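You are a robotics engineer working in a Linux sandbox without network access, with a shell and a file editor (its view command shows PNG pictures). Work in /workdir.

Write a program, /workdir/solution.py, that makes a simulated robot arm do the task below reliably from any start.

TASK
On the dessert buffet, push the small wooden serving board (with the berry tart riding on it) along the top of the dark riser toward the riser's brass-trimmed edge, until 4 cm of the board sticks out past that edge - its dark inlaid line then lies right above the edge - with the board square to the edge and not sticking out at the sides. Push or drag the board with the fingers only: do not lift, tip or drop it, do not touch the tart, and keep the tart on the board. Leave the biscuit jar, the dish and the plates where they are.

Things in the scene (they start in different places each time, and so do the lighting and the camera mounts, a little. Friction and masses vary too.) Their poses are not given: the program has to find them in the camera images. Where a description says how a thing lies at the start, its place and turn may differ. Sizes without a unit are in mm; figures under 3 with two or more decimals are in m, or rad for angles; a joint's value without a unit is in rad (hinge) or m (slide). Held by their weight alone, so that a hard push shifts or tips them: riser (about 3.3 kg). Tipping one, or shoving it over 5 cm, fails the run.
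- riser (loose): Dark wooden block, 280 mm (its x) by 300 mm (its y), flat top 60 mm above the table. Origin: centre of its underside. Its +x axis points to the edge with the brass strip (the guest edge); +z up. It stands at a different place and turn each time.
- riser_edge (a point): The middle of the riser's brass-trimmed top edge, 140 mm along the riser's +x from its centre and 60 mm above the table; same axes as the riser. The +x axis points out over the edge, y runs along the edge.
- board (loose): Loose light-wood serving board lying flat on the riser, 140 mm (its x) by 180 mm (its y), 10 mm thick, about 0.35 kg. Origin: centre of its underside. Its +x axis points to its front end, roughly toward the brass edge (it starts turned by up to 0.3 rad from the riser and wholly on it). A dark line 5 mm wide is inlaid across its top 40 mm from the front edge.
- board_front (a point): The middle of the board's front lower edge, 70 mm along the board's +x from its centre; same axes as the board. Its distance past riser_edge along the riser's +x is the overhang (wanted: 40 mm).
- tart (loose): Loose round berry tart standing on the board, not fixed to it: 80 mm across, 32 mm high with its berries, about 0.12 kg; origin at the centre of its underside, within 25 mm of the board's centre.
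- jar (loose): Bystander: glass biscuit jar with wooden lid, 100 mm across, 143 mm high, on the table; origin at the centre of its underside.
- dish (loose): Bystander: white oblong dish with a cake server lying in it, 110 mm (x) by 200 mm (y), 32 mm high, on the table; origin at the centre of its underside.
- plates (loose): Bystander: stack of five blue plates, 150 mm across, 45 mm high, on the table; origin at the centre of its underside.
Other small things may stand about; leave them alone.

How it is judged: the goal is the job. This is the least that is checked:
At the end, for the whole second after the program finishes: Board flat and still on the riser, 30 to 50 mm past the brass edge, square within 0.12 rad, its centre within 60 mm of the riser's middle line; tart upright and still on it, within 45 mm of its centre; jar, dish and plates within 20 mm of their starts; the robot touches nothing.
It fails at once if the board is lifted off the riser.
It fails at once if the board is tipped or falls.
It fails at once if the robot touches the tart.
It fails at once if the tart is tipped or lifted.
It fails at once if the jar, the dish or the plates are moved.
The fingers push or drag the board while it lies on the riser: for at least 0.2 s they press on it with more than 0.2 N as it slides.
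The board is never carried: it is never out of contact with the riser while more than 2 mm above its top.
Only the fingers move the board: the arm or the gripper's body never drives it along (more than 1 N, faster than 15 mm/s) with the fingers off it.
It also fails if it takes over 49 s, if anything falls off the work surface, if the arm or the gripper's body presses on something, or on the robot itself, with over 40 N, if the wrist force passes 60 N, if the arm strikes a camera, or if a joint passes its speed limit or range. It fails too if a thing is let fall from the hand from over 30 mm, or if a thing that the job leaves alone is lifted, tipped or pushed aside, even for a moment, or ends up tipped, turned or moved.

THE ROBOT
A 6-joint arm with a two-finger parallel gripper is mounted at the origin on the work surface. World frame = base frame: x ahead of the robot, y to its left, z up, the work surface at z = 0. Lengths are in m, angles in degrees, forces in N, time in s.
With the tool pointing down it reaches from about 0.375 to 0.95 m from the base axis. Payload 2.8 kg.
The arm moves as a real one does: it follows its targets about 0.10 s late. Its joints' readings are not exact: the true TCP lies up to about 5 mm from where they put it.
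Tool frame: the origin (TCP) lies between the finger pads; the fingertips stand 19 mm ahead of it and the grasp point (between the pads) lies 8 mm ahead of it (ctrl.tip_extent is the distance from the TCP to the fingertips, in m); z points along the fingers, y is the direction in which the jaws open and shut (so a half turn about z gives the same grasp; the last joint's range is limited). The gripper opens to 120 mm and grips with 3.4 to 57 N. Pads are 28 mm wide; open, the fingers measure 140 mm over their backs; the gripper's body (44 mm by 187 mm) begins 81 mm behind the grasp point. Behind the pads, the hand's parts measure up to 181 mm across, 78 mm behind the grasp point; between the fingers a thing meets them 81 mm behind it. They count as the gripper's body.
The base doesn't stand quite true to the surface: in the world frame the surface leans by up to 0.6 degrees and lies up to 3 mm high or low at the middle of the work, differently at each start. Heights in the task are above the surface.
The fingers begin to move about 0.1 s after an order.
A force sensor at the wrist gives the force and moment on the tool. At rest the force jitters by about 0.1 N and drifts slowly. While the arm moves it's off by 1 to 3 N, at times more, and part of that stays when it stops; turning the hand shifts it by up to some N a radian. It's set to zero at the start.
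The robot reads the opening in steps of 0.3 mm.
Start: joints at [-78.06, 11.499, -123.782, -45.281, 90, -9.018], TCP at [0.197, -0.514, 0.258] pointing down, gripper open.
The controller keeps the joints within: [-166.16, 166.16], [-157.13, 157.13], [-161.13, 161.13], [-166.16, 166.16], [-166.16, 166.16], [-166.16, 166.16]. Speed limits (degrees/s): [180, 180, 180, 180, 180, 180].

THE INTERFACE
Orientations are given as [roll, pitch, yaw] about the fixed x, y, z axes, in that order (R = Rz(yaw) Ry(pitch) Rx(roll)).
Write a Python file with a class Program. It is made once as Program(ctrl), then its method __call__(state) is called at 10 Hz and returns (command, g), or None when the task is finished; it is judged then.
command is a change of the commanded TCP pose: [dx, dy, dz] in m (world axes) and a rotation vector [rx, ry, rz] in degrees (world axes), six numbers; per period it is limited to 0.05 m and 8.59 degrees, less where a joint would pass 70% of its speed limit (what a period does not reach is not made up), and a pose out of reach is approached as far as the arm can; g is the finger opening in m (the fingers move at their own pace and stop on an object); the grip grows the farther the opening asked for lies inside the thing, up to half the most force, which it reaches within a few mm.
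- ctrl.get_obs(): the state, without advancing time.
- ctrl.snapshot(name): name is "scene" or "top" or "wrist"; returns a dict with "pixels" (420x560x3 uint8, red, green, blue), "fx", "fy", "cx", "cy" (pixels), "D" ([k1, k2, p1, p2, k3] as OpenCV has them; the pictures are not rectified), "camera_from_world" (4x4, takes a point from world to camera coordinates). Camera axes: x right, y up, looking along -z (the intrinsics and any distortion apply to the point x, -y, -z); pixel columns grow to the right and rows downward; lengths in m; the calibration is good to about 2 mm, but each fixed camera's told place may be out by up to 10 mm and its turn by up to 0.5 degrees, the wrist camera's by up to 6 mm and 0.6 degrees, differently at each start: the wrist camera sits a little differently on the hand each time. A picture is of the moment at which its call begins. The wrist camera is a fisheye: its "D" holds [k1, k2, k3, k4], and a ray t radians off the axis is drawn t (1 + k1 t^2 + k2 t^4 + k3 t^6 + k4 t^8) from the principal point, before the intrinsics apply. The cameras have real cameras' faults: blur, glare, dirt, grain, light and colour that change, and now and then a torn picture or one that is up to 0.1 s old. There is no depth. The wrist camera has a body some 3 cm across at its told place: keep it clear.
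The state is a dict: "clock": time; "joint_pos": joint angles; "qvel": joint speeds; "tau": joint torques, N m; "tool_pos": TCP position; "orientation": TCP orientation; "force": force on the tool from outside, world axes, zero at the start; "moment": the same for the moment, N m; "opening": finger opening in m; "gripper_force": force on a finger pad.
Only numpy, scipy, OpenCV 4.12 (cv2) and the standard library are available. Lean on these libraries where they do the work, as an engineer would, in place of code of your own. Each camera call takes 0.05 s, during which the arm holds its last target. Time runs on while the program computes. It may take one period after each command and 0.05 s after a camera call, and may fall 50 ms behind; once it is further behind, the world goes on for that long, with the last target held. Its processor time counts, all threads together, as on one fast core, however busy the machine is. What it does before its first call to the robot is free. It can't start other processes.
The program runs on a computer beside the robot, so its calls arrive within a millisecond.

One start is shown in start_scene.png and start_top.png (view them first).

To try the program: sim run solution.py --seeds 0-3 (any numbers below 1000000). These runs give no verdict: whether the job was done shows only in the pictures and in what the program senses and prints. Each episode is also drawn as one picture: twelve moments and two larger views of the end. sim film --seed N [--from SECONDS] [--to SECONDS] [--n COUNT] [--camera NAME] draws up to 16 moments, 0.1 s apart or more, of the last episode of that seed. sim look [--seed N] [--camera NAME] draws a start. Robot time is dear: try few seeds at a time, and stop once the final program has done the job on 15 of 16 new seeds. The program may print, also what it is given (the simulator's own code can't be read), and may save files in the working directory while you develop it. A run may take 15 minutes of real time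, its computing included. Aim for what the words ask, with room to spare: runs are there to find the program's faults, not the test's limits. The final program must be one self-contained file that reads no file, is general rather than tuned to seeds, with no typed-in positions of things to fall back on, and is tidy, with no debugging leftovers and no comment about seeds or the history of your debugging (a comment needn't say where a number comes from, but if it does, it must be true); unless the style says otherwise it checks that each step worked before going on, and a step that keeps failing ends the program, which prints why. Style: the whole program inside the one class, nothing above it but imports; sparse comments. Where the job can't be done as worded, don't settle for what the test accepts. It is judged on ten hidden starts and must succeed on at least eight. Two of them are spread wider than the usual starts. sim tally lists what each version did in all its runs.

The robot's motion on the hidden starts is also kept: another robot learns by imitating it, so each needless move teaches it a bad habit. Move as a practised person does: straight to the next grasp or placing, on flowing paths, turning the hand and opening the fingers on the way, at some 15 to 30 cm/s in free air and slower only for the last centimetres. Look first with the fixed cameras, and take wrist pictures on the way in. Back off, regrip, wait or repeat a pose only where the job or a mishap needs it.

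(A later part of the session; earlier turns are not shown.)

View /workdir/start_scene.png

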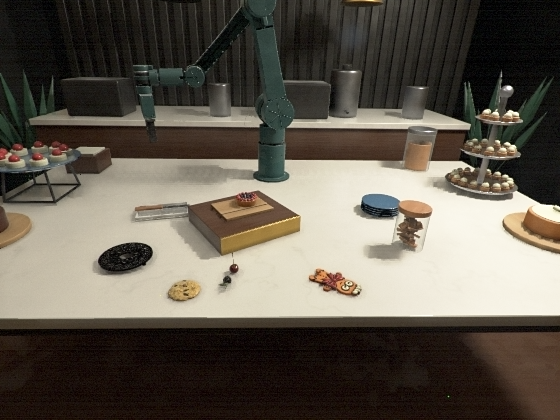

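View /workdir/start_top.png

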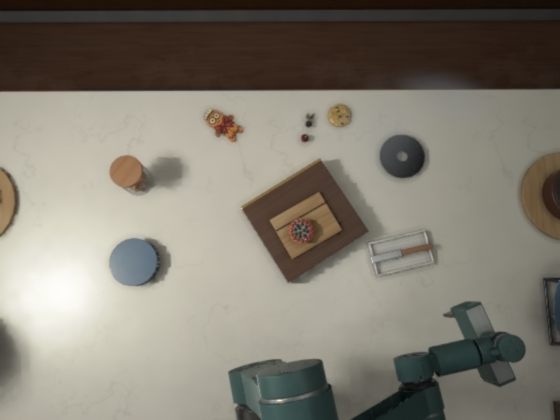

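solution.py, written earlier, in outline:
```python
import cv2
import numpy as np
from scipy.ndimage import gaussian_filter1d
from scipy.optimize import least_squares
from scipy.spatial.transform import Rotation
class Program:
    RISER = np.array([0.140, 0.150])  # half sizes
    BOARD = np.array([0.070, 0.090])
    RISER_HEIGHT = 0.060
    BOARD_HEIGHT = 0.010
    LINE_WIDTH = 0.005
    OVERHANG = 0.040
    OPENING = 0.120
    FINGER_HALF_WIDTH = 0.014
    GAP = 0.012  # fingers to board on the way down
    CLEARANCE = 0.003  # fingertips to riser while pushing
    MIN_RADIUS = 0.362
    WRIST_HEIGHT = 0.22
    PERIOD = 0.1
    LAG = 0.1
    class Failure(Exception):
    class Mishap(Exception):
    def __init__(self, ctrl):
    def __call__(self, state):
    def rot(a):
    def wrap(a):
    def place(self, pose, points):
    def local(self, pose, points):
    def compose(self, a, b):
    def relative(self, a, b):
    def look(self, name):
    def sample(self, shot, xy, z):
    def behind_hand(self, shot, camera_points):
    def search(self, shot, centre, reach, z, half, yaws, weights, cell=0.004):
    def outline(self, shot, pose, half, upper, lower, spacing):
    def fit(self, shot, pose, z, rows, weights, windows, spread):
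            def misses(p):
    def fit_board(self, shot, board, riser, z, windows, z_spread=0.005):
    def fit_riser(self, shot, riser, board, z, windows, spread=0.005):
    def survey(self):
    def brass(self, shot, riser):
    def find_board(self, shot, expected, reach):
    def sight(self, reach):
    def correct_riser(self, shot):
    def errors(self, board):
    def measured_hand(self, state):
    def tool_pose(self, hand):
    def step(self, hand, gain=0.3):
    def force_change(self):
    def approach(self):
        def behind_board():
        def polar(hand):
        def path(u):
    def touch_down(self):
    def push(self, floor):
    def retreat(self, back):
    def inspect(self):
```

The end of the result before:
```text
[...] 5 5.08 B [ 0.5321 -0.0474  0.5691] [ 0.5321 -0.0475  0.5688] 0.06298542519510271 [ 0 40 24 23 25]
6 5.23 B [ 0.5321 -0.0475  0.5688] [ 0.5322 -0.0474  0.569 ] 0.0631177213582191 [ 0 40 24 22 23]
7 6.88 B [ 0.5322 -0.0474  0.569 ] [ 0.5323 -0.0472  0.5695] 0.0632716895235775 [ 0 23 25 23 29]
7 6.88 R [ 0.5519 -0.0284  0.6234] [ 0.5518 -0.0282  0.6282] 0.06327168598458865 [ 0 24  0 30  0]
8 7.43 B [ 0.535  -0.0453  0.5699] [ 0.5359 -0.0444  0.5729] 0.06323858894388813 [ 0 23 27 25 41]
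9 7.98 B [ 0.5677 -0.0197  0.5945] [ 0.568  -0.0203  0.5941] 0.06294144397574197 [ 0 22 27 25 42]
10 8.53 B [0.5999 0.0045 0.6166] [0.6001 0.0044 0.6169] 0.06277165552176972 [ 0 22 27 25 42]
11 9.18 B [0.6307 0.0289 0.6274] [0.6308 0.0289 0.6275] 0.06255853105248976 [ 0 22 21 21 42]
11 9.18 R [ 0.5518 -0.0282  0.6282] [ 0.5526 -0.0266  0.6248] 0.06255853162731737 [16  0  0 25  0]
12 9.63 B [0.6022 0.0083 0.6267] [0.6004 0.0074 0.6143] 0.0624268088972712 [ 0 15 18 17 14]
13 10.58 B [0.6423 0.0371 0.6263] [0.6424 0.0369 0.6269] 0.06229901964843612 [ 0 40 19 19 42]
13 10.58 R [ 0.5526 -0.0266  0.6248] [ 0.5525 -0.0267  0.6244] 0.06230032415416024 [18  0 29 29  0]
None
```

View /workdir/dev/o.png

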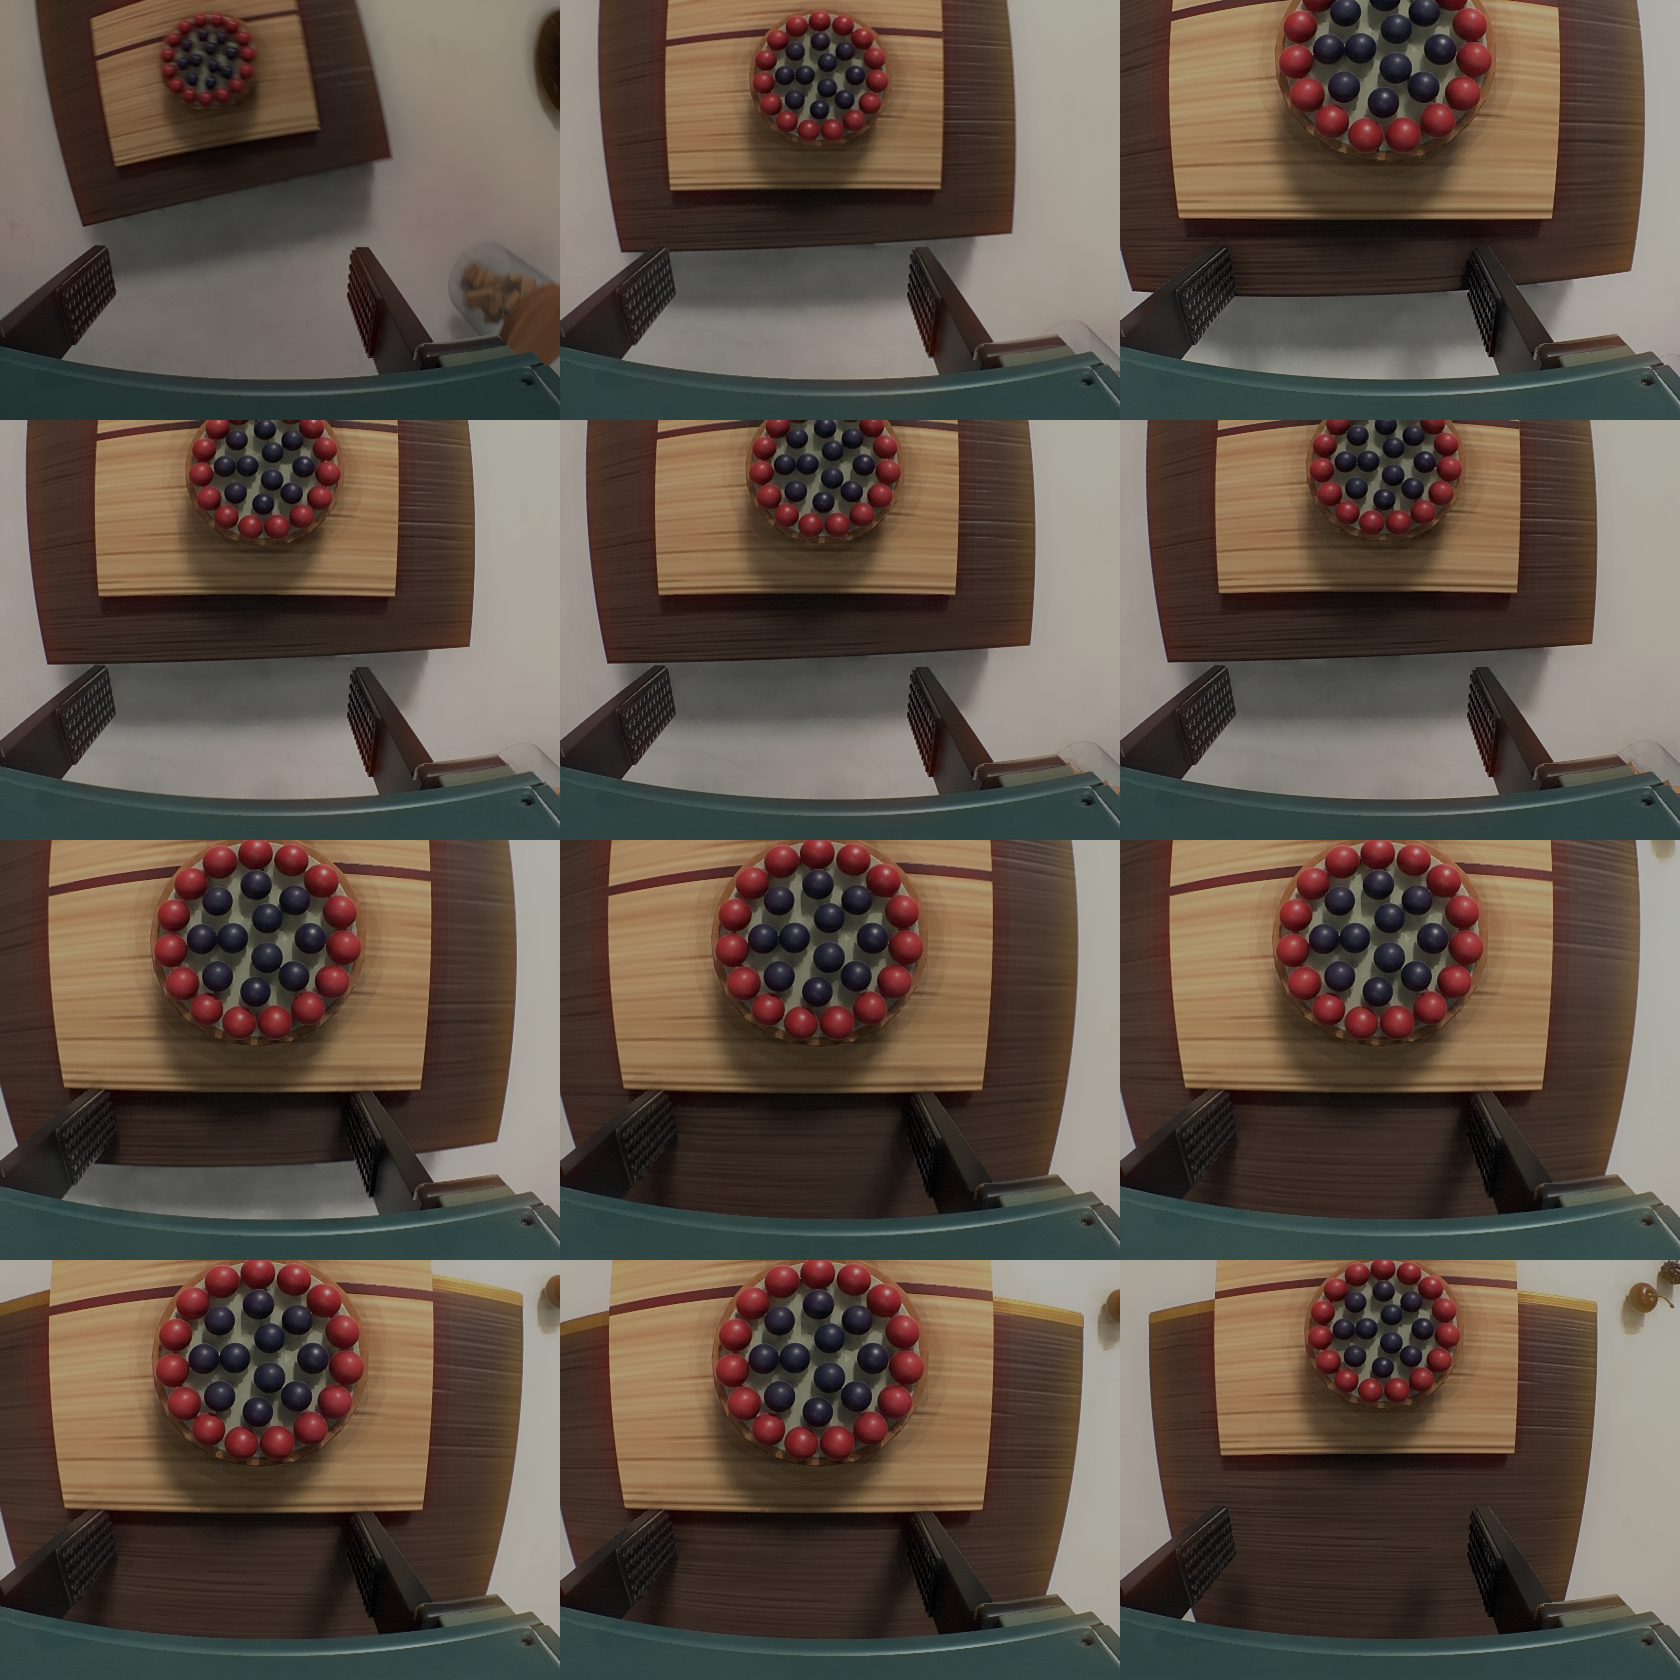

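```bash
cd /workdir; cat > dev/jt.py <<'E'
import pickle,numpy as np,sys,cv2
sys.path.insert(0,'.')
from solution import *
np.set_printoptions(precision=2,suppress=True,linewidth=200)
class C: tip_extent=.019
p=Program(C())
def fk(q):
    a=q[1];b=a-q[2];c=b+q[3]-np.pi/2
    r=.4193*np.sin(a)+.369*np.sin(b)+.1999*np.cos(c)-.2211*np.sin(c); z=.3299+.4193*np.cos(a)+.369*np.cos(b)-.2211*np.cos(c)-.1999*np.sin(c)
    return np.array([r*np.cos(q[0])-.0862*np.sin(q[0]),r*np.sin(q[0])+.0862*np.cos(q[0]),z,c])
q0=np.radians([-78.06, 11.499, -123.782, -45.281])
for sd in sys.argv[1:]:
    d=pickle.load(open(f'data/s{sd}.pkl','rb'));L=d['L']
    off=fk(q0)[:3]-p.tool_pose(L[0]['meas'])[0]
    Q=[];q=q0
    for l in L:
        t=p.tool_pose(l['hand'])[0]+l['trim'][[0,1,3]]+off
        q=least_squares(lambda q:fk(q)-np.r_[t,0],q).x;Q.append(np.degrees(q))
    for k in range(2,len(L)):
        l=L[k];print('%.2f'%l['st']['clock'],l['ph'][:5],'v',Q[k-1]-Q[k-2],'err',l['st']['joint_pos'][:4]-Q[k-2],'zerr %.1f'%(1e3*(l['st']['tool_pos'][2]-fk(np.radians(Q[k-2]))[2])),'z %.1f'%(1e3*l['meas'][3]),l['st']['force'][2].round(1), l['st']['tau'][:4])
E
python3 dev/jt.py 2 3
```

```text
0.30 appro v [ 1.35 -0.41 -0.53 -0.13] err [-0.01  0.36 -0.14  0.34] zerr -5.6 z 232.7 -0.4 [ 16.35 -46.53   5.37  -7.05]
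0.40 appro v [ 2.06 -0.64 -0.91 -0.27] err [ 0.11  0.2  -0.06  0.18] zerr -2.9 z 235.4 -0.3 [ 16.19 -43.1    4.74  -6.67]
0.50 appro v [ 2.74 -0.81 -1.31 -0.49] err [ 0.21  0.1  -0.1   0.13] zerr -2.2 z 235.8 0.5 [ 16.54 -42.41   4.84  -6.81]
0.60 appro v [ 2.75 -0.79 -1.29 -0.5 ] err [ 0.16  0.1  -0.08  0.19] zerr -2.1 z 234.7 0.6 [ 12.64 -40.38   6.41  -7.01]
0.70 appro v [ 2.8  -0.81 -1.23 -0.42] err [ 0.19  0.08 -0.07  0.22] zerr -2.0 z 233.6 1.2 [ 12.56 -40.     6.76  -6.86]
0.80 appro v [ 2.85 -0.84 -1.17 -0.33] err [ 0.2   0.07 -0.06  0.23] zerr -1.9 z 232.7 2.4 [ 12.7  -39.48   6.54  -6.85]
0.90 appro v [ 2.89 -0.86 -1.13 -0.27] err [ 0.21  0.06 -0.06  0.23] zerr -1.8 z 232.1 1.0 [ 12.67 -38.75   6.34  -6.94]
1.00 appro v [ 2.93 -0.89 -1.12 -0.23] err [ 0.21  0.05 -0.06  0.22] zerr -1.7 z 231.8 1.7 [ 12.75 -38.22   6.28  -6.92]
1.10 appro v [ 2.98 -0.91 -1.11 -0.21] err [ 0.21  0.04 -0.06  0.22] zerr -1.5 z 231.6 1.1 [ 12.73 -37.45   6.03  -6.88]
1.20 appro v [ 3.02 -0.92 -1.12 -0.2 ] err [ 0.21  0.03 -0.06  0.22] zerr -1.5 z 231.3 0.3 [ 12.91 -36.74   6.04  -6.87]
1.30 appro v [ 3.06 -0.93 -1.13 -0.2 ] err [ 0.22  0.02 -0.06  0.22] zerr -1.4 z 231.0 -0.0 [ 12.88 -36.08   5.94  -6.83]
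1.40 appro v [ 3.11 -0.94 -1.15 -0.21] err [ 0.22  0.01 -0.06  0.21] zerr -1.3 z 230.6 -1.3 [ 12.95 -35.4    5.96  -6.84]
1.50 appro v [ 3.15 -0.94 -1.17 -0.23] err [ 0.22  0.01 -0.06  0.21] zerr -1.2 z 230.1 -0.6 [ 13.03 -34.42   5.79  -6.86]
1.60 appro v [ 3.19 -0.92 -1.2  -0.28] err [ 0.22 -0.   -0.06  0.2 ] zerr -1.1 z 229.3 0.0 [ 13.21 -33.5    5.76  -6.88]
1.70 appro v [ 3.24 -0.88 -1.24 -0.36] err [ 0.23 -0.01 -0.06  0.19] zerr -1.1 z 228.2 -0.4 [ 13.02 -32.56   5.48  -6.91]
1.80 appro v [ 3.28 -0.8  -1.3  -0.5 ] err [ 0.23 -0.01 -0.07  0.16] zerr -1.0 z 226.7 0.2 [ 13.04 -31.24   5.37  -6.9 ]
1.90 appro v [ 3.32 -0.65 -1.39 -0.74] err [ 0.23 -0.   -0.07  0.12] zerr -0.9 z 224.5 2.7 [ 13.13 -29.63   5.09  -7.07]
2.00 appro v [ 3.35 -0.34 -1.53 -1.19] err [ 0.23  0.02 -0.08  0.05] zerr -0.9 z 221.3 0.4 [ 12.88 -27.09   4.75  -6.99]
2.10 appro v [ 3.31  0.3  -1.77 -2.07] err [ 0.23  0.08 -0.1  -0.1 ] zerr -0.9 z 216.5 0.2 [ 12.47 -22.03   3.98  -7.14]
2.20 appro v [ 2.94  1.61 -2.02 -3.63] err [ 0.17 -0.1  -0.13 -0.32] zerr 0.9 z 210.5 0.4 [10.28 22.81  4.19 -7.67]
2.30 appro v [ 2.08  3.68 -2.11 -5.79] err [ 0.07 -0.09 -0.08 -0.63] zerr 2.3 z 199.3 1.5 [ 6.59 31.62  3.24 -7.88]
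2.45 appro v [ 1.56  4.93 -2.59 -7.52] err [ 0.32  0.31 -0.37 -1.24] zerr -0.1 z 178.2 2.5 [12.32 38.07 -2.02 -8.43]
2.55 appro v [ 0.24  5.44 -1.93 -7.37] err [-0.11 -0.15  0.1  -0.4 ] zerr 3.0 z 159.5 1.0 [ 4.55 21.05  2.2  -8.3 ]
2.65 appro v [ 0.26  5.9  -0.91 -6.81] err [ 0.05 -0.08  0.2  -0.14] zerr 2.0 z 138.9 -0.3 [ 9.04 15.24  2.77 -7.92]
2.80 appro v [ 0.07  5.18 -0.48 -5.65] err [ 0.05  0.45  0.11 -0.68] zerr -0.1 z 118.8 1.1 [ 7.6  28.28 -1.23 -7.97]
2.90 appro v [ 0.04  4.18 -0.13 -4.31] err [ 0.   -0.27  0.3   0.09] zerr 2.4 z 106.3 -0.3 [ 9.71  0.84 -2.94 -7.73]
3.00 appro v [ 0.03  3.54 -0.05 -3.59] err [-0.01 -0.22  0.3   0.14] zerr 1.8 z 93.6 0.5 [10.12 -4.31 -4.79 -7.53]
3.10 appro v [ 0.02  2.59  0.04 -2.55] err [-0.02 -0.27  0.33  0.27] zerr 1.7 z 83.3 -0.3 [10.41 -9.33 -5.86 -7.29]
3.20 appro v [ 0.02  1.57  0.05 -1.52] err [-0.02 -0.32  0.32  0.35] zerr 1.6 z 75.8 0.3 [ 10.49 -12.72  -4.99  -7.1 ]
3.30 appro v [ 0.01  0.67  0.04 -0.63] err [-0.02 -0.34  0.28  0.34] zerr 1.6 z 71.2 0.4 [ 10.26 -13.1   -6.84  -6.93]
3.40 touch v [ 0.01  0.35  0.04 -0.31] err [-0.01 -0.23  0.25  0.18] zerr 1.3 z 69.0 0.6 [10.06 -9.59 -8.88 -6.81]
3.50 touch v [ 0.    0.51  0.03 -0.47] err [-0.01 -0.11  0.13  0.01] zerr 0.9 z 67.5 0.9 [ 9.76 -5.01 -7.06 -6.85]
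3.60 touch v [-0.    0.5   0.04 -0.47] err [-0.01 -0.07  0.07 -0.  ] zerr 0.6 z 65.7 0.9 [ 9.73 -6.21 -7.68 -6.85]
3.70 touch v [ 0.    0.5   0.04 -0.46] err [-0.01 -0.02  0.04 -0.02] zerr 0.3 z 63.8 0.8 [ 9.64 -6.61 -7.35 -6.94]
3.80 touch v [-0.    0.5   0.04 -0.46] err [-0.01  0.02  0.01 -0.03] zerr 0.0 z 62.1 1.1 [ 9.52 -6.9  -6.5  -6.93]
3.90 push v [ 0.    0.5   0.04 -0.46] err [-0.01 -0.01 -0.07 -0.18] zerr 0.5 z 61.1 11.4 [ 9.33 -4.67 -5.03 -5.78]
4.00 push v [ 0.   -1.12 -0.09  1.03] err [-0.01 -0.29 -0.09 -0.06] zerr 1.9 z 61.0 11.7 [  9.38 -42.88  -6.39  -1.92]
4.15 push v [-0.2  -0.19  0.38  0.57] err [-0.01  0.44  0.03 -0.44] zerr -1.2 z 61.2 2.4 [  1.45 -42.71  -0.01  -0.34]
4.25 push v [-0.35 -0.72  0.61  1.32] err [ 0.18  0.2  -0.23 -0.2 ] zerr -1.0 z 61.3 6.2 [-12.18 -45.81   8.53   0.71]
4.35 push v [-0.57 -0.8   0.93  1.73] err [ 0.3   0.16 -0.4   0.06] zerr -2.0 z 61.3 2.4 [-14.65 -42.71  13.56  -0.82]
4.45 push v [-0.8  -0.82  1.24  2.05] err [ 0.24  0.15 -0.18  0.08] zerr -1.6 z 62.9 0.5 [-12.48 -43.37   8.98  -0.46]
4.55 push v [-0.75 -0.43  0.95  1.38] err [ 0.25  0.21 -0.29 -0.08] zerr -1.8 z 63.8 -0.2 [-11.72 -40.87   9.79  -1.25]
4.70 push v [-0.69 -0.25  0.88  1.13] err [ 0.07  0.07 -0.06  0.09] zerr -1.0 z 65.2 3.4 [-13.34 -42.58  11.6   -0.71]
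4.80 push v [-0.58 -0.02  0.7   0.73] err [ 0.09  0.12 -0.13 -0.02] zerr -1.1 z 65.2 -0.6 [-10.17 -41.44   9.51  -1.2 ]
4.90 push v [-0.55 -0.02  0.75  0.76] err [ 0.07  0.07 -0.11 -0.  ] zerr -0.8 z 65.1 2.2 [-10.82 -42.05  10.91  -0.79]
5.00 push v [-0.55 -0.02  0.81  0.83] err [ 0.06  0.07 -0.11  0.01] zerr -0.9 z 64.6 0.7 [-11.13 -42.73  11.29  -0.92]
5.10 push v [-0.57 -0.06  0.89  0.96] err [ 0.06  0.07 -0.11  0.03] zerr -0.9 z 64.1 1.3 [-11.19 -43.4   11.6   -0.75]
5.25 push v [-0.56 -0.04  0.96  1.01] err [-0.02  0.06  0.    0.15] zerr -0.9 z 63.9 3.1 [-12.93 -43.37  14.08  -0.62]
5.35 push v [-0.53 -0.08  0.94  1.02] err [ 0.01  0.05 -0.03  0.12] zerr -0.8 z 63.9 -0.8 [-10.93 -44.41  11.72  -1.04]
5.45 push v [-0.53 -0.04  0.97  1.01] err [-0.01  0.06 -0.01  0.11] zerr -0.9 z 63.9 -0.5 [-10.96 -44.3   12.34  -1.19]
5.55 push v [-0.52 -0.01  0.99  0.99] err [-0.01  0.06 -0.02  0.11] zerr -0.9 z 63.9 -0.1 [-10.9  -44.64  12.68  -1.16]
5.65 push v [-0.4   0.02  1.03  1.01] err [ 0.01  0.06 -0.02  0.12] zerr -1.0 z 63.8 -0.6 [-10.28 -45.09  13.48  -1.08]
5.80 push v [-0.29  0.07  0.98  0.91] err [-0.04  0.03  0.13  0.13] zerr -0.2 z 64.6 2.5 [-11.51 -43.49  14.68  -0.65]
5.90 push v [-0.21  0.12  0.8   0.69] err [-0.   -0.01 -0.    0.07] zerr -0.1 z 64.6 -0.5 [-10.36 -36.3   13.26  -1.42]
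6.00 push v [-0.17  0.13  0.77  0.63] err [-0.01 -0.13  0.05  0.07] zerr 1.0 z 65.5 -0.6 [-10.49 -25.09  13.3   -1.2 ]
6.10 push v [-0.14  0.21  0.64  0.43] err [-0.02 -0.26  0.03  0.03] zerr 2.1 z 66.3 -0.8 [-10.23  -7.95  13.6   -1.37]
6.25 push v [-0.12  0.29  0.58  0.29] err [-0.02 -0.23  0.11 -0.01] zerr 2.3 z 65.9 2.8 [-11.24  -7.44  14.71  -0.71]
6.35 push v [-0.09  0.22  0.44  0.22] err [-0.01 -0.15  0.   -0.  ] zerr 1.3 z 63.7 2.3 [-10.67 -11.3   13.75  -0.99]
6.45 push v [-0.08  0.04  0.44  0.4 ] err [-0.01 -0.09  0.04  0.05] zerr 0.7 z 62.2 2.6 [-10.38 -13.14  13.74  -0.91]
6.55 push v [-0.05 -0.08  0.37  0.45] err [-0.01 -0.05  0.02  0.05] zerr 0.3 z 61.9 1.5 [-10.47 -12.98  13.63  -0.89]
6.65 push v [-0.02 -0.12  0.22  0.34] err [-0.01  0.03  0.01  0.02] zerr -0.3 z 61.9 1.3 [-10.4  -21.61  13.33  -1.07]
6.80 retre v [-0.   -0.11  0.05  0.16] err [-0.01  0.15  0.02  0.01] zerr -1.2 z 61.6 0.9 [-10.39 -33.98  13.45  -0.84]
6.90 retre v [ 0.03 -0.72 -0.23  0.49] err [-0.02  0.2  -0.01  0.11] zerr -2.1 z 61.2 0.1 [ -9.03 -56.09   9.26  -1.01]
7.00 retre v [ 0.08 -1.71 -0.56  1.14] err [-0.05  0.09  0.2   0.28] zerr -0.9 z 65.9 -1.1 [ -4.84 -60.56  -4.32  -1.23]
7.10 retre v [ 0.1  -2.2  -0.71  1.49] err [-0.13 -0.07  0.28  0.16] zerr 1.2 z 76.0 1.3 [  0.66 -52.57  -3.    -0.44]
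7.20 retre v [ 0.1  -2.24 -0.64  1.6 ] err [-0.22 -0.09  0.27  0.14] zerr 1.5 z 86.2 0.5 [  5.69 -49.1   -1.21  -0.69]
7.30 retre v [ 0.1  -2.   -0.36  1.65] err [-0.32 -0.08  0.3   0.11] zerr 1.7 z 96.4 1.3 [ 10.45 -45.21  -0.1   -0.5 ]
7.40 retre v [ 0.09 -1.43 -0.13  1.29] err [-0.38 -0.04  0.3   0.01] zerr 1.8 z 105.4 0.6 [ 10.45 -40.28  -0.11  -0.55]
7.50 retre v [ 0.08 -0.52 -0.06  0.45] err [-0.31  0.02  0.22 -0.14] zerr 1.4 z 111.5 1.0 [  9.83 -34.52   0.    -0.66]
7.60 - v [ 0.03  0.02 -0.03 -0.06] err [-0.21  0.03  0.12 -0.11] zerr 0.7 z 113.1 1.2 [  9.16 -36.67   0.29  -0.92]
0.38 appro v [ 1.38 -0.22 -0.3  -0.08] err [ 0.   -0.01  0.14  0.3 ] zerr 0.3 z 238.7 -1.2 [ 16.07 -42.66  11.36  -6.58]
0.47 appro v [ 2.1  -0.34 -0.53 -0.19] err [ 0.11 -0.04  0.34  0.2 ] zerr 2.5 z 240.9 0.8 [ 16.35 -42.23   4.66  -6.59]
0.57 appro v [ 2.79 -0.45 -0.82 -0.37] err [ 0.21 -0.05  0.26  0.18] zerr 2.0 z 240.0 1.2 [ 16.59 -42.8    6.07  -6.91]
0.68 appro v [ 2.78 -0.46 -0.77 -0.31] err [ 0.16 -0.05  0.29  0.23] zerr 2.1 z 239.0 -0.0 [ 12.58 -40.9    6.98  -6.87]
0.78 appro v [ 2.81 -0.46 -0.71 -0.25] err [ 0.19 -0.06  0.3   0.24] zerr 2.1 z 238.3 -1.5 [ 12.51 -40.5    6.89  -6.97]
0.88 appro v [ 2.84 -0.47 -0.66 -0.19] err [ 0.19 -0.07  0.3   0.24] zerr 2.2 z 237.8 -0.2 [ 12.6  -40.16   6.91  -6.87]
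0.97 appro v [ 2.87 -0.47 -0.64 -0.16] err [ 0.2  -0.07  0.3   0.24] zerr 2.2 z 237.6 -1.0 [ 12.62 -39.8    6.77  -6.89]
1.07 appro v [ 2.89 -0.47 -0.62 -0.15] err [ 0.2  -0.08  0.3   0.24] zerr 2.3 z 237.4 -1.6 [ 12.67 -39.5    6.73  -6.87]
1.18 appro v [ 2.92 -0.48 -0.62 -0.15] err [ 0.2  -0.08  0.3   0.23] zerr 2.3 z 237.3 0.2 [ 12.8  -39.16   6.56  -6.92]
1.27 appro v [ 2.94 -0.48 -0.62 -0.15] err [ 0.2  -0.09  0.3   0.23] zerr 2.4 z 237.2 -0.4 [ 12.76 -38.77   6.54  -6.84]
1.38 appro v [ 2.97 -0.47 -0.63 -0.15] err [ 0.2  -0.09  0.3   0.23] zerr 2.4 z 237.0 1.4 [ 12.75 -38.16   6.52  -6.84]
1.48 appro v [ 2.99 -0.47 -0.63 -0.16] err [ 0.2  -0.09  0.3   0.23] zerr 2.4 z 236.8 -0.1 [ 12.8  -37.82   6.47  -6.84]
1.57 appro v [ 3.01 -0.47 -0.64 -0.18] err [ 0.2  -0.1   0.3   0.23] zerr 2.5 z 236.5 0.4 [ 12.8  -37.54   6.39  -6.88]
1.68 appro v [ 3.03 -0.46 -0.65 -0.2 ] err [ 0.21 -0.1   0.3   0.23] zerr 2.5 z 236.1 0.8 [ 12.83 -37.05   6.26  -6.76]
1.77 appro v [ 3.06 -0.44 -0.67 -0.22] err [ 0.21 -0.11  0.3   0.22] zerr 2.5 z 235.6 0.4 [ 12.82 -36.61   6.25  -6.91]
1.88 appro v [ 3.08 -0.42 -0.68 -0.26] err [ 0.21 -0.11  0.3   0.22] zerr 2.6 z 235.0 -1.6 [ 12.87 -36.17   6.19  -6.79]
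1.98 appro v [ 3.1  -0.39 -0.71 -0.32] err [ 0.21 -0.11  0.3   0.21] zerr 2.6 z 234.1 0.4 [ 12.95 -35.66   6.13  -6.93]
2.08 appro v [ 3.13 -0.34 -0.74 -0.4 ] err [ 0.21 -0.11  0.3   0.2 ] zerr 2.6 z 233.0 0.4 [ 12.93 -34.94   5.99  -6.96]
2.17 appro v [ 3.15 -0.27 -0.78 -0.51] err [ 0.21 -0.11  0.3   0.18] zerr 2.6 z 231.5 -1.1 [ 12.96 -34.35   5.88  -6.98]
2.27 appro v [ 3.17 -0.16 -0.83 -0.68] err [ 0.21 -0.1   0.3   0.16] zerr 2.6 z 229.5 -0.4 [ 12.89 -33.42   5.77  -6.89]
2.38 appro v [ 3.18  0.02 -0.92 -0.94] err [ 0.21 -0.09  0.29  0.12] zerr 2.6 z 226.8 0.8 [ 12.94 -32.28   5.36  -6.97]
2.48 appro v [ 3.18  0.32 -1.04 -1.36] err [ 0.2  -0.12  0.28  0.08] zerr 2.8 z 223.2 -0.0 [ 13.12 -17.14   5.13  -7.23]
2.58 appro v [ 3.11  0.9  -1.22 -2.12] err [ 0.2  -0.39  0.27 -0.07] zerr 5.4 z 220.3 -0.5 [12.28 10.12  4.4  -7.13]
2.67 appro v [ 2.76  2.   -1.5  -3.5 ] err [ 0.15 -0.4   0.27 -0.3 ] zerr 6.2 z 212.7 -1.2 [10.35 14.83  3.33 -7.49]
2.77 appro v [ 1.98  3.34 -1.57 -4.92] err [ 0.06 -0.32  0.29 -0.41] zerr 6.0 z 198.7 1.0 [ 7.26 18.5   3.51 -7.67]
2.92 appro v [ 1.11  4.24 -1.3  -5.54] err [ 0.22  0.09  0.16 -0.77] zerr 3.0 z 176.7 0.9 [11.07 27.49  2.57 -8.2 ]
3.08 appro v [ 1.12  3.87 -0.61 -4.48] err [ 0.22  0.05  0.29 -0.44] zerr 2.9 z 155.7 0.9 [13.07 18.87  4.27 -8.31]
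3.17 appro v [ 0.83  3.81 -0.35 -4.17] err [ 0.02 -0.37  0.51 -0.08] zerr 5.9 z 141.6 -1.0 [ 9.84  5.69  0.86 -7.6 ]
3.33 appro v [ 0.24  3.81 -0.44 -4.25] err [ 0.05  0.09  0.4  -0.51] zerr 3.1 z 122.5 1.9 [ 8.46 17.91  0.04 -7.72]
3.42 appro v [ 0.05  2.93 -0.12 -3.05] err [-0.02 -0.46  0.57  0.18] zerr 5.5 z 108.8 -0.4 [ 9.4  -5.56 -0.5  -7.44]
3.52 appro v [ 0.05  2.5  -0.06 -2.55] err [-0.01 -0.4   0.55  0.19] zerr 4.7 z 95.9 -0.5 [10.18 -7.76 -2.15 -7.29]
3.62 appro v [ 0.03  1.84  0.02 -1.82] err [-0.02 -0.44  0.58  0.28] zerr 4.6 z 85.6 -0.6 [ 10.33 -11.19  -2.72  -7.18]
3.73 appro v [ 0.02  1.14  0.03 -1.1 ] err [-0.02 -0.47  0.57  0.31] zerr 4.6 z 78.1 -0.1 [ 10.24 -11.84  -4.97  -7.1 ]
3.83 appro v [ 0.01  0.48  0.02 -0.47] err [-0.02 -0.37  0.39  0.25] zerr 3.4 z 72.2 -0.7 [ 10.23 -14.34  -3.64  -6.95]
3.92 touch v [ 0.01  0.2   0.1  -0.09] err [-0.01 -0.23  0.24  0.16] zerr 2.0 z 68.9 0.1 [  9.91 -12.38  -3.32  -6.82]
4.03 touch v [ 0.    0.37  0.02 -0.34] err [-0.01 -0.1   0.14 -0.02] zerr 1.3 z 67.4 0.0 [ 9.97 -7.6  -4.26 -6.8 ]
4.12 touch v [ 0.    0.37  0.03 -0.34] err [-0.01 -0.07  0.09 -0.01] zerr 0.9 z 65.4 -0.0 [10.04 -8.9  -4.21 -6.86]
4.22 touch v [ 0.    0.37  0.03 -0.34] err [-0.01 -0.02  0.05 -0.02] zerr 0.4 z 63.4 -0.1 [ 9.94 -9.28 -4.25 -6.91]
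4.33 touch v [-0.    0.37  0.03 -0.34] err [-0.01  0.01  0.03 -0.03] zerr 0.1 z 61.6 -0.4 [ 9.76 -9.36 -3.88 -6.96]
4.42 touch v [ 0.    0.37  0.03 -0.34] err [-0.01  0.02 -0.   -0.03] zerr -0.1 z 59.9 -0.0 [ 9.74 -9.34 -3.34 -6.85]
4.53 push v [-0.    0.37  0.03 -0.33] err [-0.01  0.03 -0.03 -0.06] zerr -0.1 z 58.3 4.3 [ 9.56 -9.5  -2.26 -6.78]
4.62 push v [-0.    0.01  0.   -0.01] err [-0.02 -0.13 -0.13 -0.17] zerr 1.2 z 58.2 18.5 [ 9.72 -7.33 -1.79 -5.17]
4.78 push v [-0.02 -0.35  0.66  1.02] err [-0.01 -0.1  -0.1  -0.21] zerr 1.2 z 58.2 14.4 [  8.94 -23.35  11.13  -0.7 ]
4.88 retre v [-0.05 -0.33  0.95  1.28] err [ 0.03  0.15 -0.56 -0.8 ] zerr -0.2 z 58.0 34.9 [  6.75 -37.6   18.66   2.04]
4.97 retre v [-0.03 -0.88  0.01  0.89] err [ 0.07  0.23 -0.65 -0.78] zerr -1.2 z 58.2 10.6 [  5.37 -46.36   9.12   0.33]
5.08 retre v [-0.02 -1.92 -0.41  1.5 ] err [ 0.06  0.3  -0.5  -0.28] zerr -3.1 z 60.0 -1.1 [  3.84 -61.98   6.27  -0.8 ]
5.17 retre v [ 0.02 -2.65 -0.5   2.15] err [ 0.09  0.18 -0.09 -0.13] zerr -1.3 z 70.0 -0.4 [  3.95 -54.86  -5.78  -0.52]
5.28 retre v [ 0.02 -2.73 -0.57  2.16] err [ 0.08  0.19  0.05 -0.26] zerr -0.3 z 82.0 -0.8 [  5.22 -48.84  -3.85  -0.56]
5.38 retre v [ 0.01 -2.4  -0.44  1.96] err [ 0.07  0.21  0.05 -0.32] zerr -0.3 z 93.1 0.3 [  5.98 -43.47  -2.01  -0.62]
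5.47 retre v [ 0.01 -1.71 -0.22  1.49] err [ 0.06  0.26  0.06 -0.42] zerr -0.2 z 102.6 -0.3 [  6.52 -37.83  -1.19  -0.65]
5.58 retre v [ 0.01 -0.64 -0.14  0.5 ] err [ 0.05  0.32  0.04 -0.53] zerr -0.3 z 109.2 0.6 [  6.26 -32.52  -1.37  -0.73]
5.67 appro v [ 0.01  0.02 -0.11 -0.13] err [ 0.04  0.24  0.02 -0.37] zerr -0.4 z 111.5 0.3 [  5.68 -33.67  -1.11  -0.91]
5.88 appro v [0.01 0.37 1.03 0.66] err [0.02 0.13 0.02 0.05] zerr -1.0 z 110.7 0.1 [  4.83 -24.52  17.41  -0.48]
6.03 appro v [ 0.    2.56  1.17 -1.39] err [ 0.05  0.07 -0.05 -0.22] zerr 0.0 z 111.5 2.3 [ 4.11 24.88 16.07 -6.56]
6.12 appro v [-0.    2.64  0.1  -2.53] err [ 0.01 -0.16 -0.27  0.05] zerr -0.2 z 101.8 -0.2 [ 4.11 -0.54 10.75 -7.42]
6.22 appro v [ 0.01  2.04  0.18 -1.86] err [ 0.   -0.19 -0.14  0.45] zerr -0.6 z 90.1 -1.2 [  4.34 -10.36  13.51  -7.33]
6.33 appro v [ 0.01  1.36  0.18 -1.18] err [-0.01 -0.2  -0.15  0.54] zerr -0.9 z 81.1 -0.8 [  4.92 -12.49  13.03  -7.17]
6.42 appro v [ 0.01  0.61  0.14 -0.47] err [-0.02 -0.19 -0.1   0.43] zerr -0.4 z 75.9 -0.9 [  5.53 -15.17  12.37  -6.93]
6.53 appro v [ 0.02  0.46  0.05 -0.41] err [-0.03 -0.09 -0.06  0.19] zerr -0.1 z 73.6 -0.4 [  6.56 -10.61  11.9   -6.88]
6.62 touch v [ 0.01  0.04 -0.05 -0.09] err [-0.05 -0.12 -0.05  0.17] zerr 0.2 z 72.0 -0.1 [  7.6  -13.36  11.82  -6.89]
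6.72 touch v [-0.    0.35  0.02 -0.33] err [-0.05 -0.01  0.01 -0.  ] zerr 0.1 z 71.8 0.1 [ 8.48 -6.65 11.59 -6.73]
6.83 touch v [ 0.    0.35  0.02 -0.33] err [-0.05 -0.03 -0.02  0.01] zerr 0.1 z 70.2 -0.5 [ 9.37 -8.88 12.12 -6.99]
6.92 touch v [-0.    0.35  0.02 -0.33] err [-0.05  0.   -0.03 -0.01] zerr -0.1 z 68.5 -0.1 [ 9.99 -9.52 12.89 -6.84]
7.03 touch v [ 0.    0.35  0.02 -0.33] err [-0.05  0.02 -0.04 -0.01] zerr -0.3 z 66.8 -0.4 [10.98 -9.59 12.31 -6.94]
7.12 touch v [-0.    0.35  0.02 -0.32] err [-0.06  0.03  0.01 -0.03] zerr -0.1 z 65.6 -0.5 [11.81 -9.5  11.54 -6.86]
7.22 touch v [ 0.    0.35  0.02 -0.32] err [-0.05  0.04  0.01 -0.03] zerr -0.1 z 64.0 -0.3 [10.59 -9.75 11.72 -6.97]
7.33 touch v [-0.    0.35  0.03 -0.32] err [-0.01  0.04  0.   -0.03] zerr -0.1 z 62.5 -0.1 [ 9.81 -9.8  11.7  -6.88]
7.42 touch v [-0.    0.35  0.03 -0.32] err [ 0.    0.04  0.   -0.03] zerr -0.1 z 61.0 -0.2 [ 9.91 -9.85 11.43 -6.79]
7.53 touch v [-0.    0.35  0.03 -0.32] err [ 0.    0.04  0.   -0.03] zerr -0.1 z 59.5 -0.5 [  9.82 -10.    11.31  -6.93]
7.62 push v [ 0.    0.35  0.03 -0.32] err [-0.01 -0.   -0.03 -0.11] zerr 0.3 z 58.5 8.5 [ 9.54 -8.5  12.01 -6.18]
7.72 push v [-0.   -1.24 -0.1   1.13] err [-0.   -0.24 -0.07 -0.01] zerr 1.7 z 58.4 12.7 [  9.63 -50.86  10.46  -1.72]
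7.88 push v [-0.03  0.21  0.17 -0.05] err [ 0.01  0.49  0.08 -0.54] zerr -1.7 z 60.3 0.7 [  7.87 -40.12  11.65  -0.69]
7.97 push v [-0.04 -0.09  0.43  0.53] err [ 0.04  0.29  0.02 -0.13] zerr -1.7 z 59.3 -0.5 [  5.12 -48.81  13.36  -0.88]
8.07 push v [-0.05 -0.16  0.89  1.05] err [0.08 0.2  0.1  0.01] zerr -1.3 z 60.2 -0.0 [  1.41 -46.61  13.83  -0.72]
8.18 push v [-0.07 -0.02  1.23  1.26] err [0.13 0.13 0.14 0.07] zerr -0.7 z 61.7 0.6 [ -4.26 -44.29  13.86  -0.67]
8.28 push v [-0.02  0.13  1.21  1.08] err [0.2  0.1  0.07 0.07] zerr -0.8 z 62.1 -0.8 [ -9.34 -43.75  14.1   -1.19]
8.43 push v [-0.03  0.2   1.26  1.06] err [ 0.18 -0.04  0.22  0.14] zerr 0.7 z 63.6 2.2 [-10.47 -30.89  16.48  -0.55]
8.53 push v [0.01 0.33 1.16 0.83] err [ 0.11 -0.21  0.04  0.1 ] zerr 1.6 z 64.2 -1.8 [-9.84 -9.66 14.98 -1.54]
8.62 push v [0.05 0.4  1.22 0.82] err [ 0.06 -0.31  0.14  0.01] zerr 3.2 z 65.0 2.1 [-9.59 -9.01 14.15 -0.6 ]
8.72 push v [0.09 0.46 1.16 0.7 ] err [ 0.01 -0.19  0.11  0.01] zerr 2.1 z 62.8 1.2 [ -6.63 -10.94  14.75  -0.82]
8.82 push v [0.1  0.31 1.22 0.91] err [-0.08 -0.11  0.11  0.11] zerr 1.1 z 60.3 1.4 [ -0.76 -14.    15.37  -0.85]
8.97 push v [0.13 0.11 1.31 1.2 ] err [-0.19 -0.03  0.2   0.22] zerr 0.5 z 59.1 12.8 [  9.09 -12.69  18.38  -0.59]
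9.07 push v [ 0.14 -0.07  1.31  1.38] err [-0.25 -0.09 -0.09  0.22] zerr -0.3 z 59.1 4.9 [  9.3  -12.59  19.43  -1.07]
9.18 push v [0.11 0.16 1.49 1.33] err [-0.29  0.04  0.09  0.17] zerr -0.5 z 60.8 -0.3 [ 11.07 -13.6   16.74  -1.11]
9.28 push v [0.11 0.22 1.39 1.18] err [-0.22  0.03  0.1   0.11] zerr -0.2 z 62.2 -1.3 [ 10.36 -14.65  16.47  -1.13]
9.38 push v [0.04 0.31 1.3  0.99] err [-0.14  0.05  0.09  0.08] zerr -0.3 z 62.9 -0.8 [  9.63 -14.8   16.63  -1.15]
9.53 push v [0.03 0.26 1.25 0.99] err [-0.05  0.05  0.21  0.16] zerr 0.1 z 63.5 2.9 [ 10.13 -13.94  19.48  -0.71]
9.62 push v [0.   0.39 1.22 0.83] err [-0.03  0.05  0.07  0.07] zerr -0.3 z 63.6 0.3 [  9.81 -14.47  17.73  -1.13]
9.72 push v [0.03 0.38 1.25 0.87] err [-0.01  0.03  0.11  0.08] zerr 0.0 z 63.7 0.9 [ 10.18 -15.84  17.63  -0.96]
9.82 push v [0.06 0.37 1.15 0.78] err [-0.    0.03  0.11  0.04] zerr 0.1 z 63.7 2.0 [ 10.3  -15.96  17.21  -0.89]
9.93 push v [0.07 0.34 1.03 0.69] err [-0.    0.03  0.09  0.03] zerr 0.1 z 63.5 2.3 [ 10.27 -16.47  17.34  -0.78]
10.03 push v [0.08 0.3  0.92 0.62] err [-0.    0.03  0.07  0.04] zerr -0.0 z 63.2 1.5 [ 10.1  -17.1   17.48  -0.84]
10.18 push v [0.05 0.17 0.7  0.52] err [0.   0.04 0.11 0.1 ] zerr -0.1 z 63.1 2.2 [ 10.13 -16.75  19.23  -0.89]
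10.28 push v [0.05 0.17 0.56 0.4 ] err [-0.    0.03  0.01  0.05] zerr -0.4 z 63.1 0.3 [ 10.13 -18.1   17.97  -1.14]
10.38 push v [0.04 0.12 0.47 0.35] err [-0.01  0.03  0.01  0.06] zerr -0.4 z 63.2 -0.6 [ 10.06 -19.29  18.02  -1.27]
10.47 push v [0.02 0.08 0.32 0.24] err [-0.01  0.03 -0.01  0.04] zerr -0.5 z 63.3 -1.6 [ 10.01 -19.89  18.12  -1.36]
10.62 retre v [-0.   -0.    0.03  0.03] err [-0.01  0.01 -0.01  0.01] zerr -0.2 z 63.8 -1.4 [ 10.02 -20.36  18.07  -1.35]
10.72 retre v [-0.03 -0.48 -0.31  0.18] err [-0.    0.01 -0.02  0.02] zerr -0.3 z 63.8 -0.6 [  8.82 -46.13  12.59  -1.04]
10.82 retre v [-0.06 -1.24 -0.7   0.54] err [0.01 0.27 0.22 0.13] zerr -2.0 z 64.8 -1.8 [  5.57 -70.06  -0.63  -1.32]
10.93 retre v [-0.07 -1.75 -0.8   0.96] err [0.08 0.13 0.26 0.11] zerr -0.2 z 73.7 -0.0 [  1.27 -61.95   0.49  -0.56]
11.03 retre v [-0.08 -1.78 -0.65  1.13] err [ 0.15 -0.01  0.13  0.12] zerr 0.5 z 84.6 0.1 [ -4.34 -55.54   2.97  -0.74]
11.12 retre v [-0.07 -1.49 -0.31  1.18] err [ 0.22 -0.07  0.14  0.08] zerr 1.3 z 96.1 -1.1 [-10.43 -51.42   3.13  -0.57]
11.22 retre v [-0.07 -0.99 -0.09  0.9 ] err [ 0.25 -0.07  0.09  0.02] zerr 1.3 z 105.4 0.8 [-11.29 -47.52   3.53  -0.67]
11.32 retre v [-0.06 -0.33 -0.01  0.33] err [ 0.16 -0.02  0.06 -0.08] zerr 1.0 z 111.6 -0.0 [-10.12 -44.42   3.02  -0.89]
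11.43 - v [-0.01  0.03 -0.01 -0.04] err [ 0.09  0.    0.03 -0.07] zerr 0.4 z 113.4 -0.1 [ -9.58 -46.67   2.79  -0.9 ]
```

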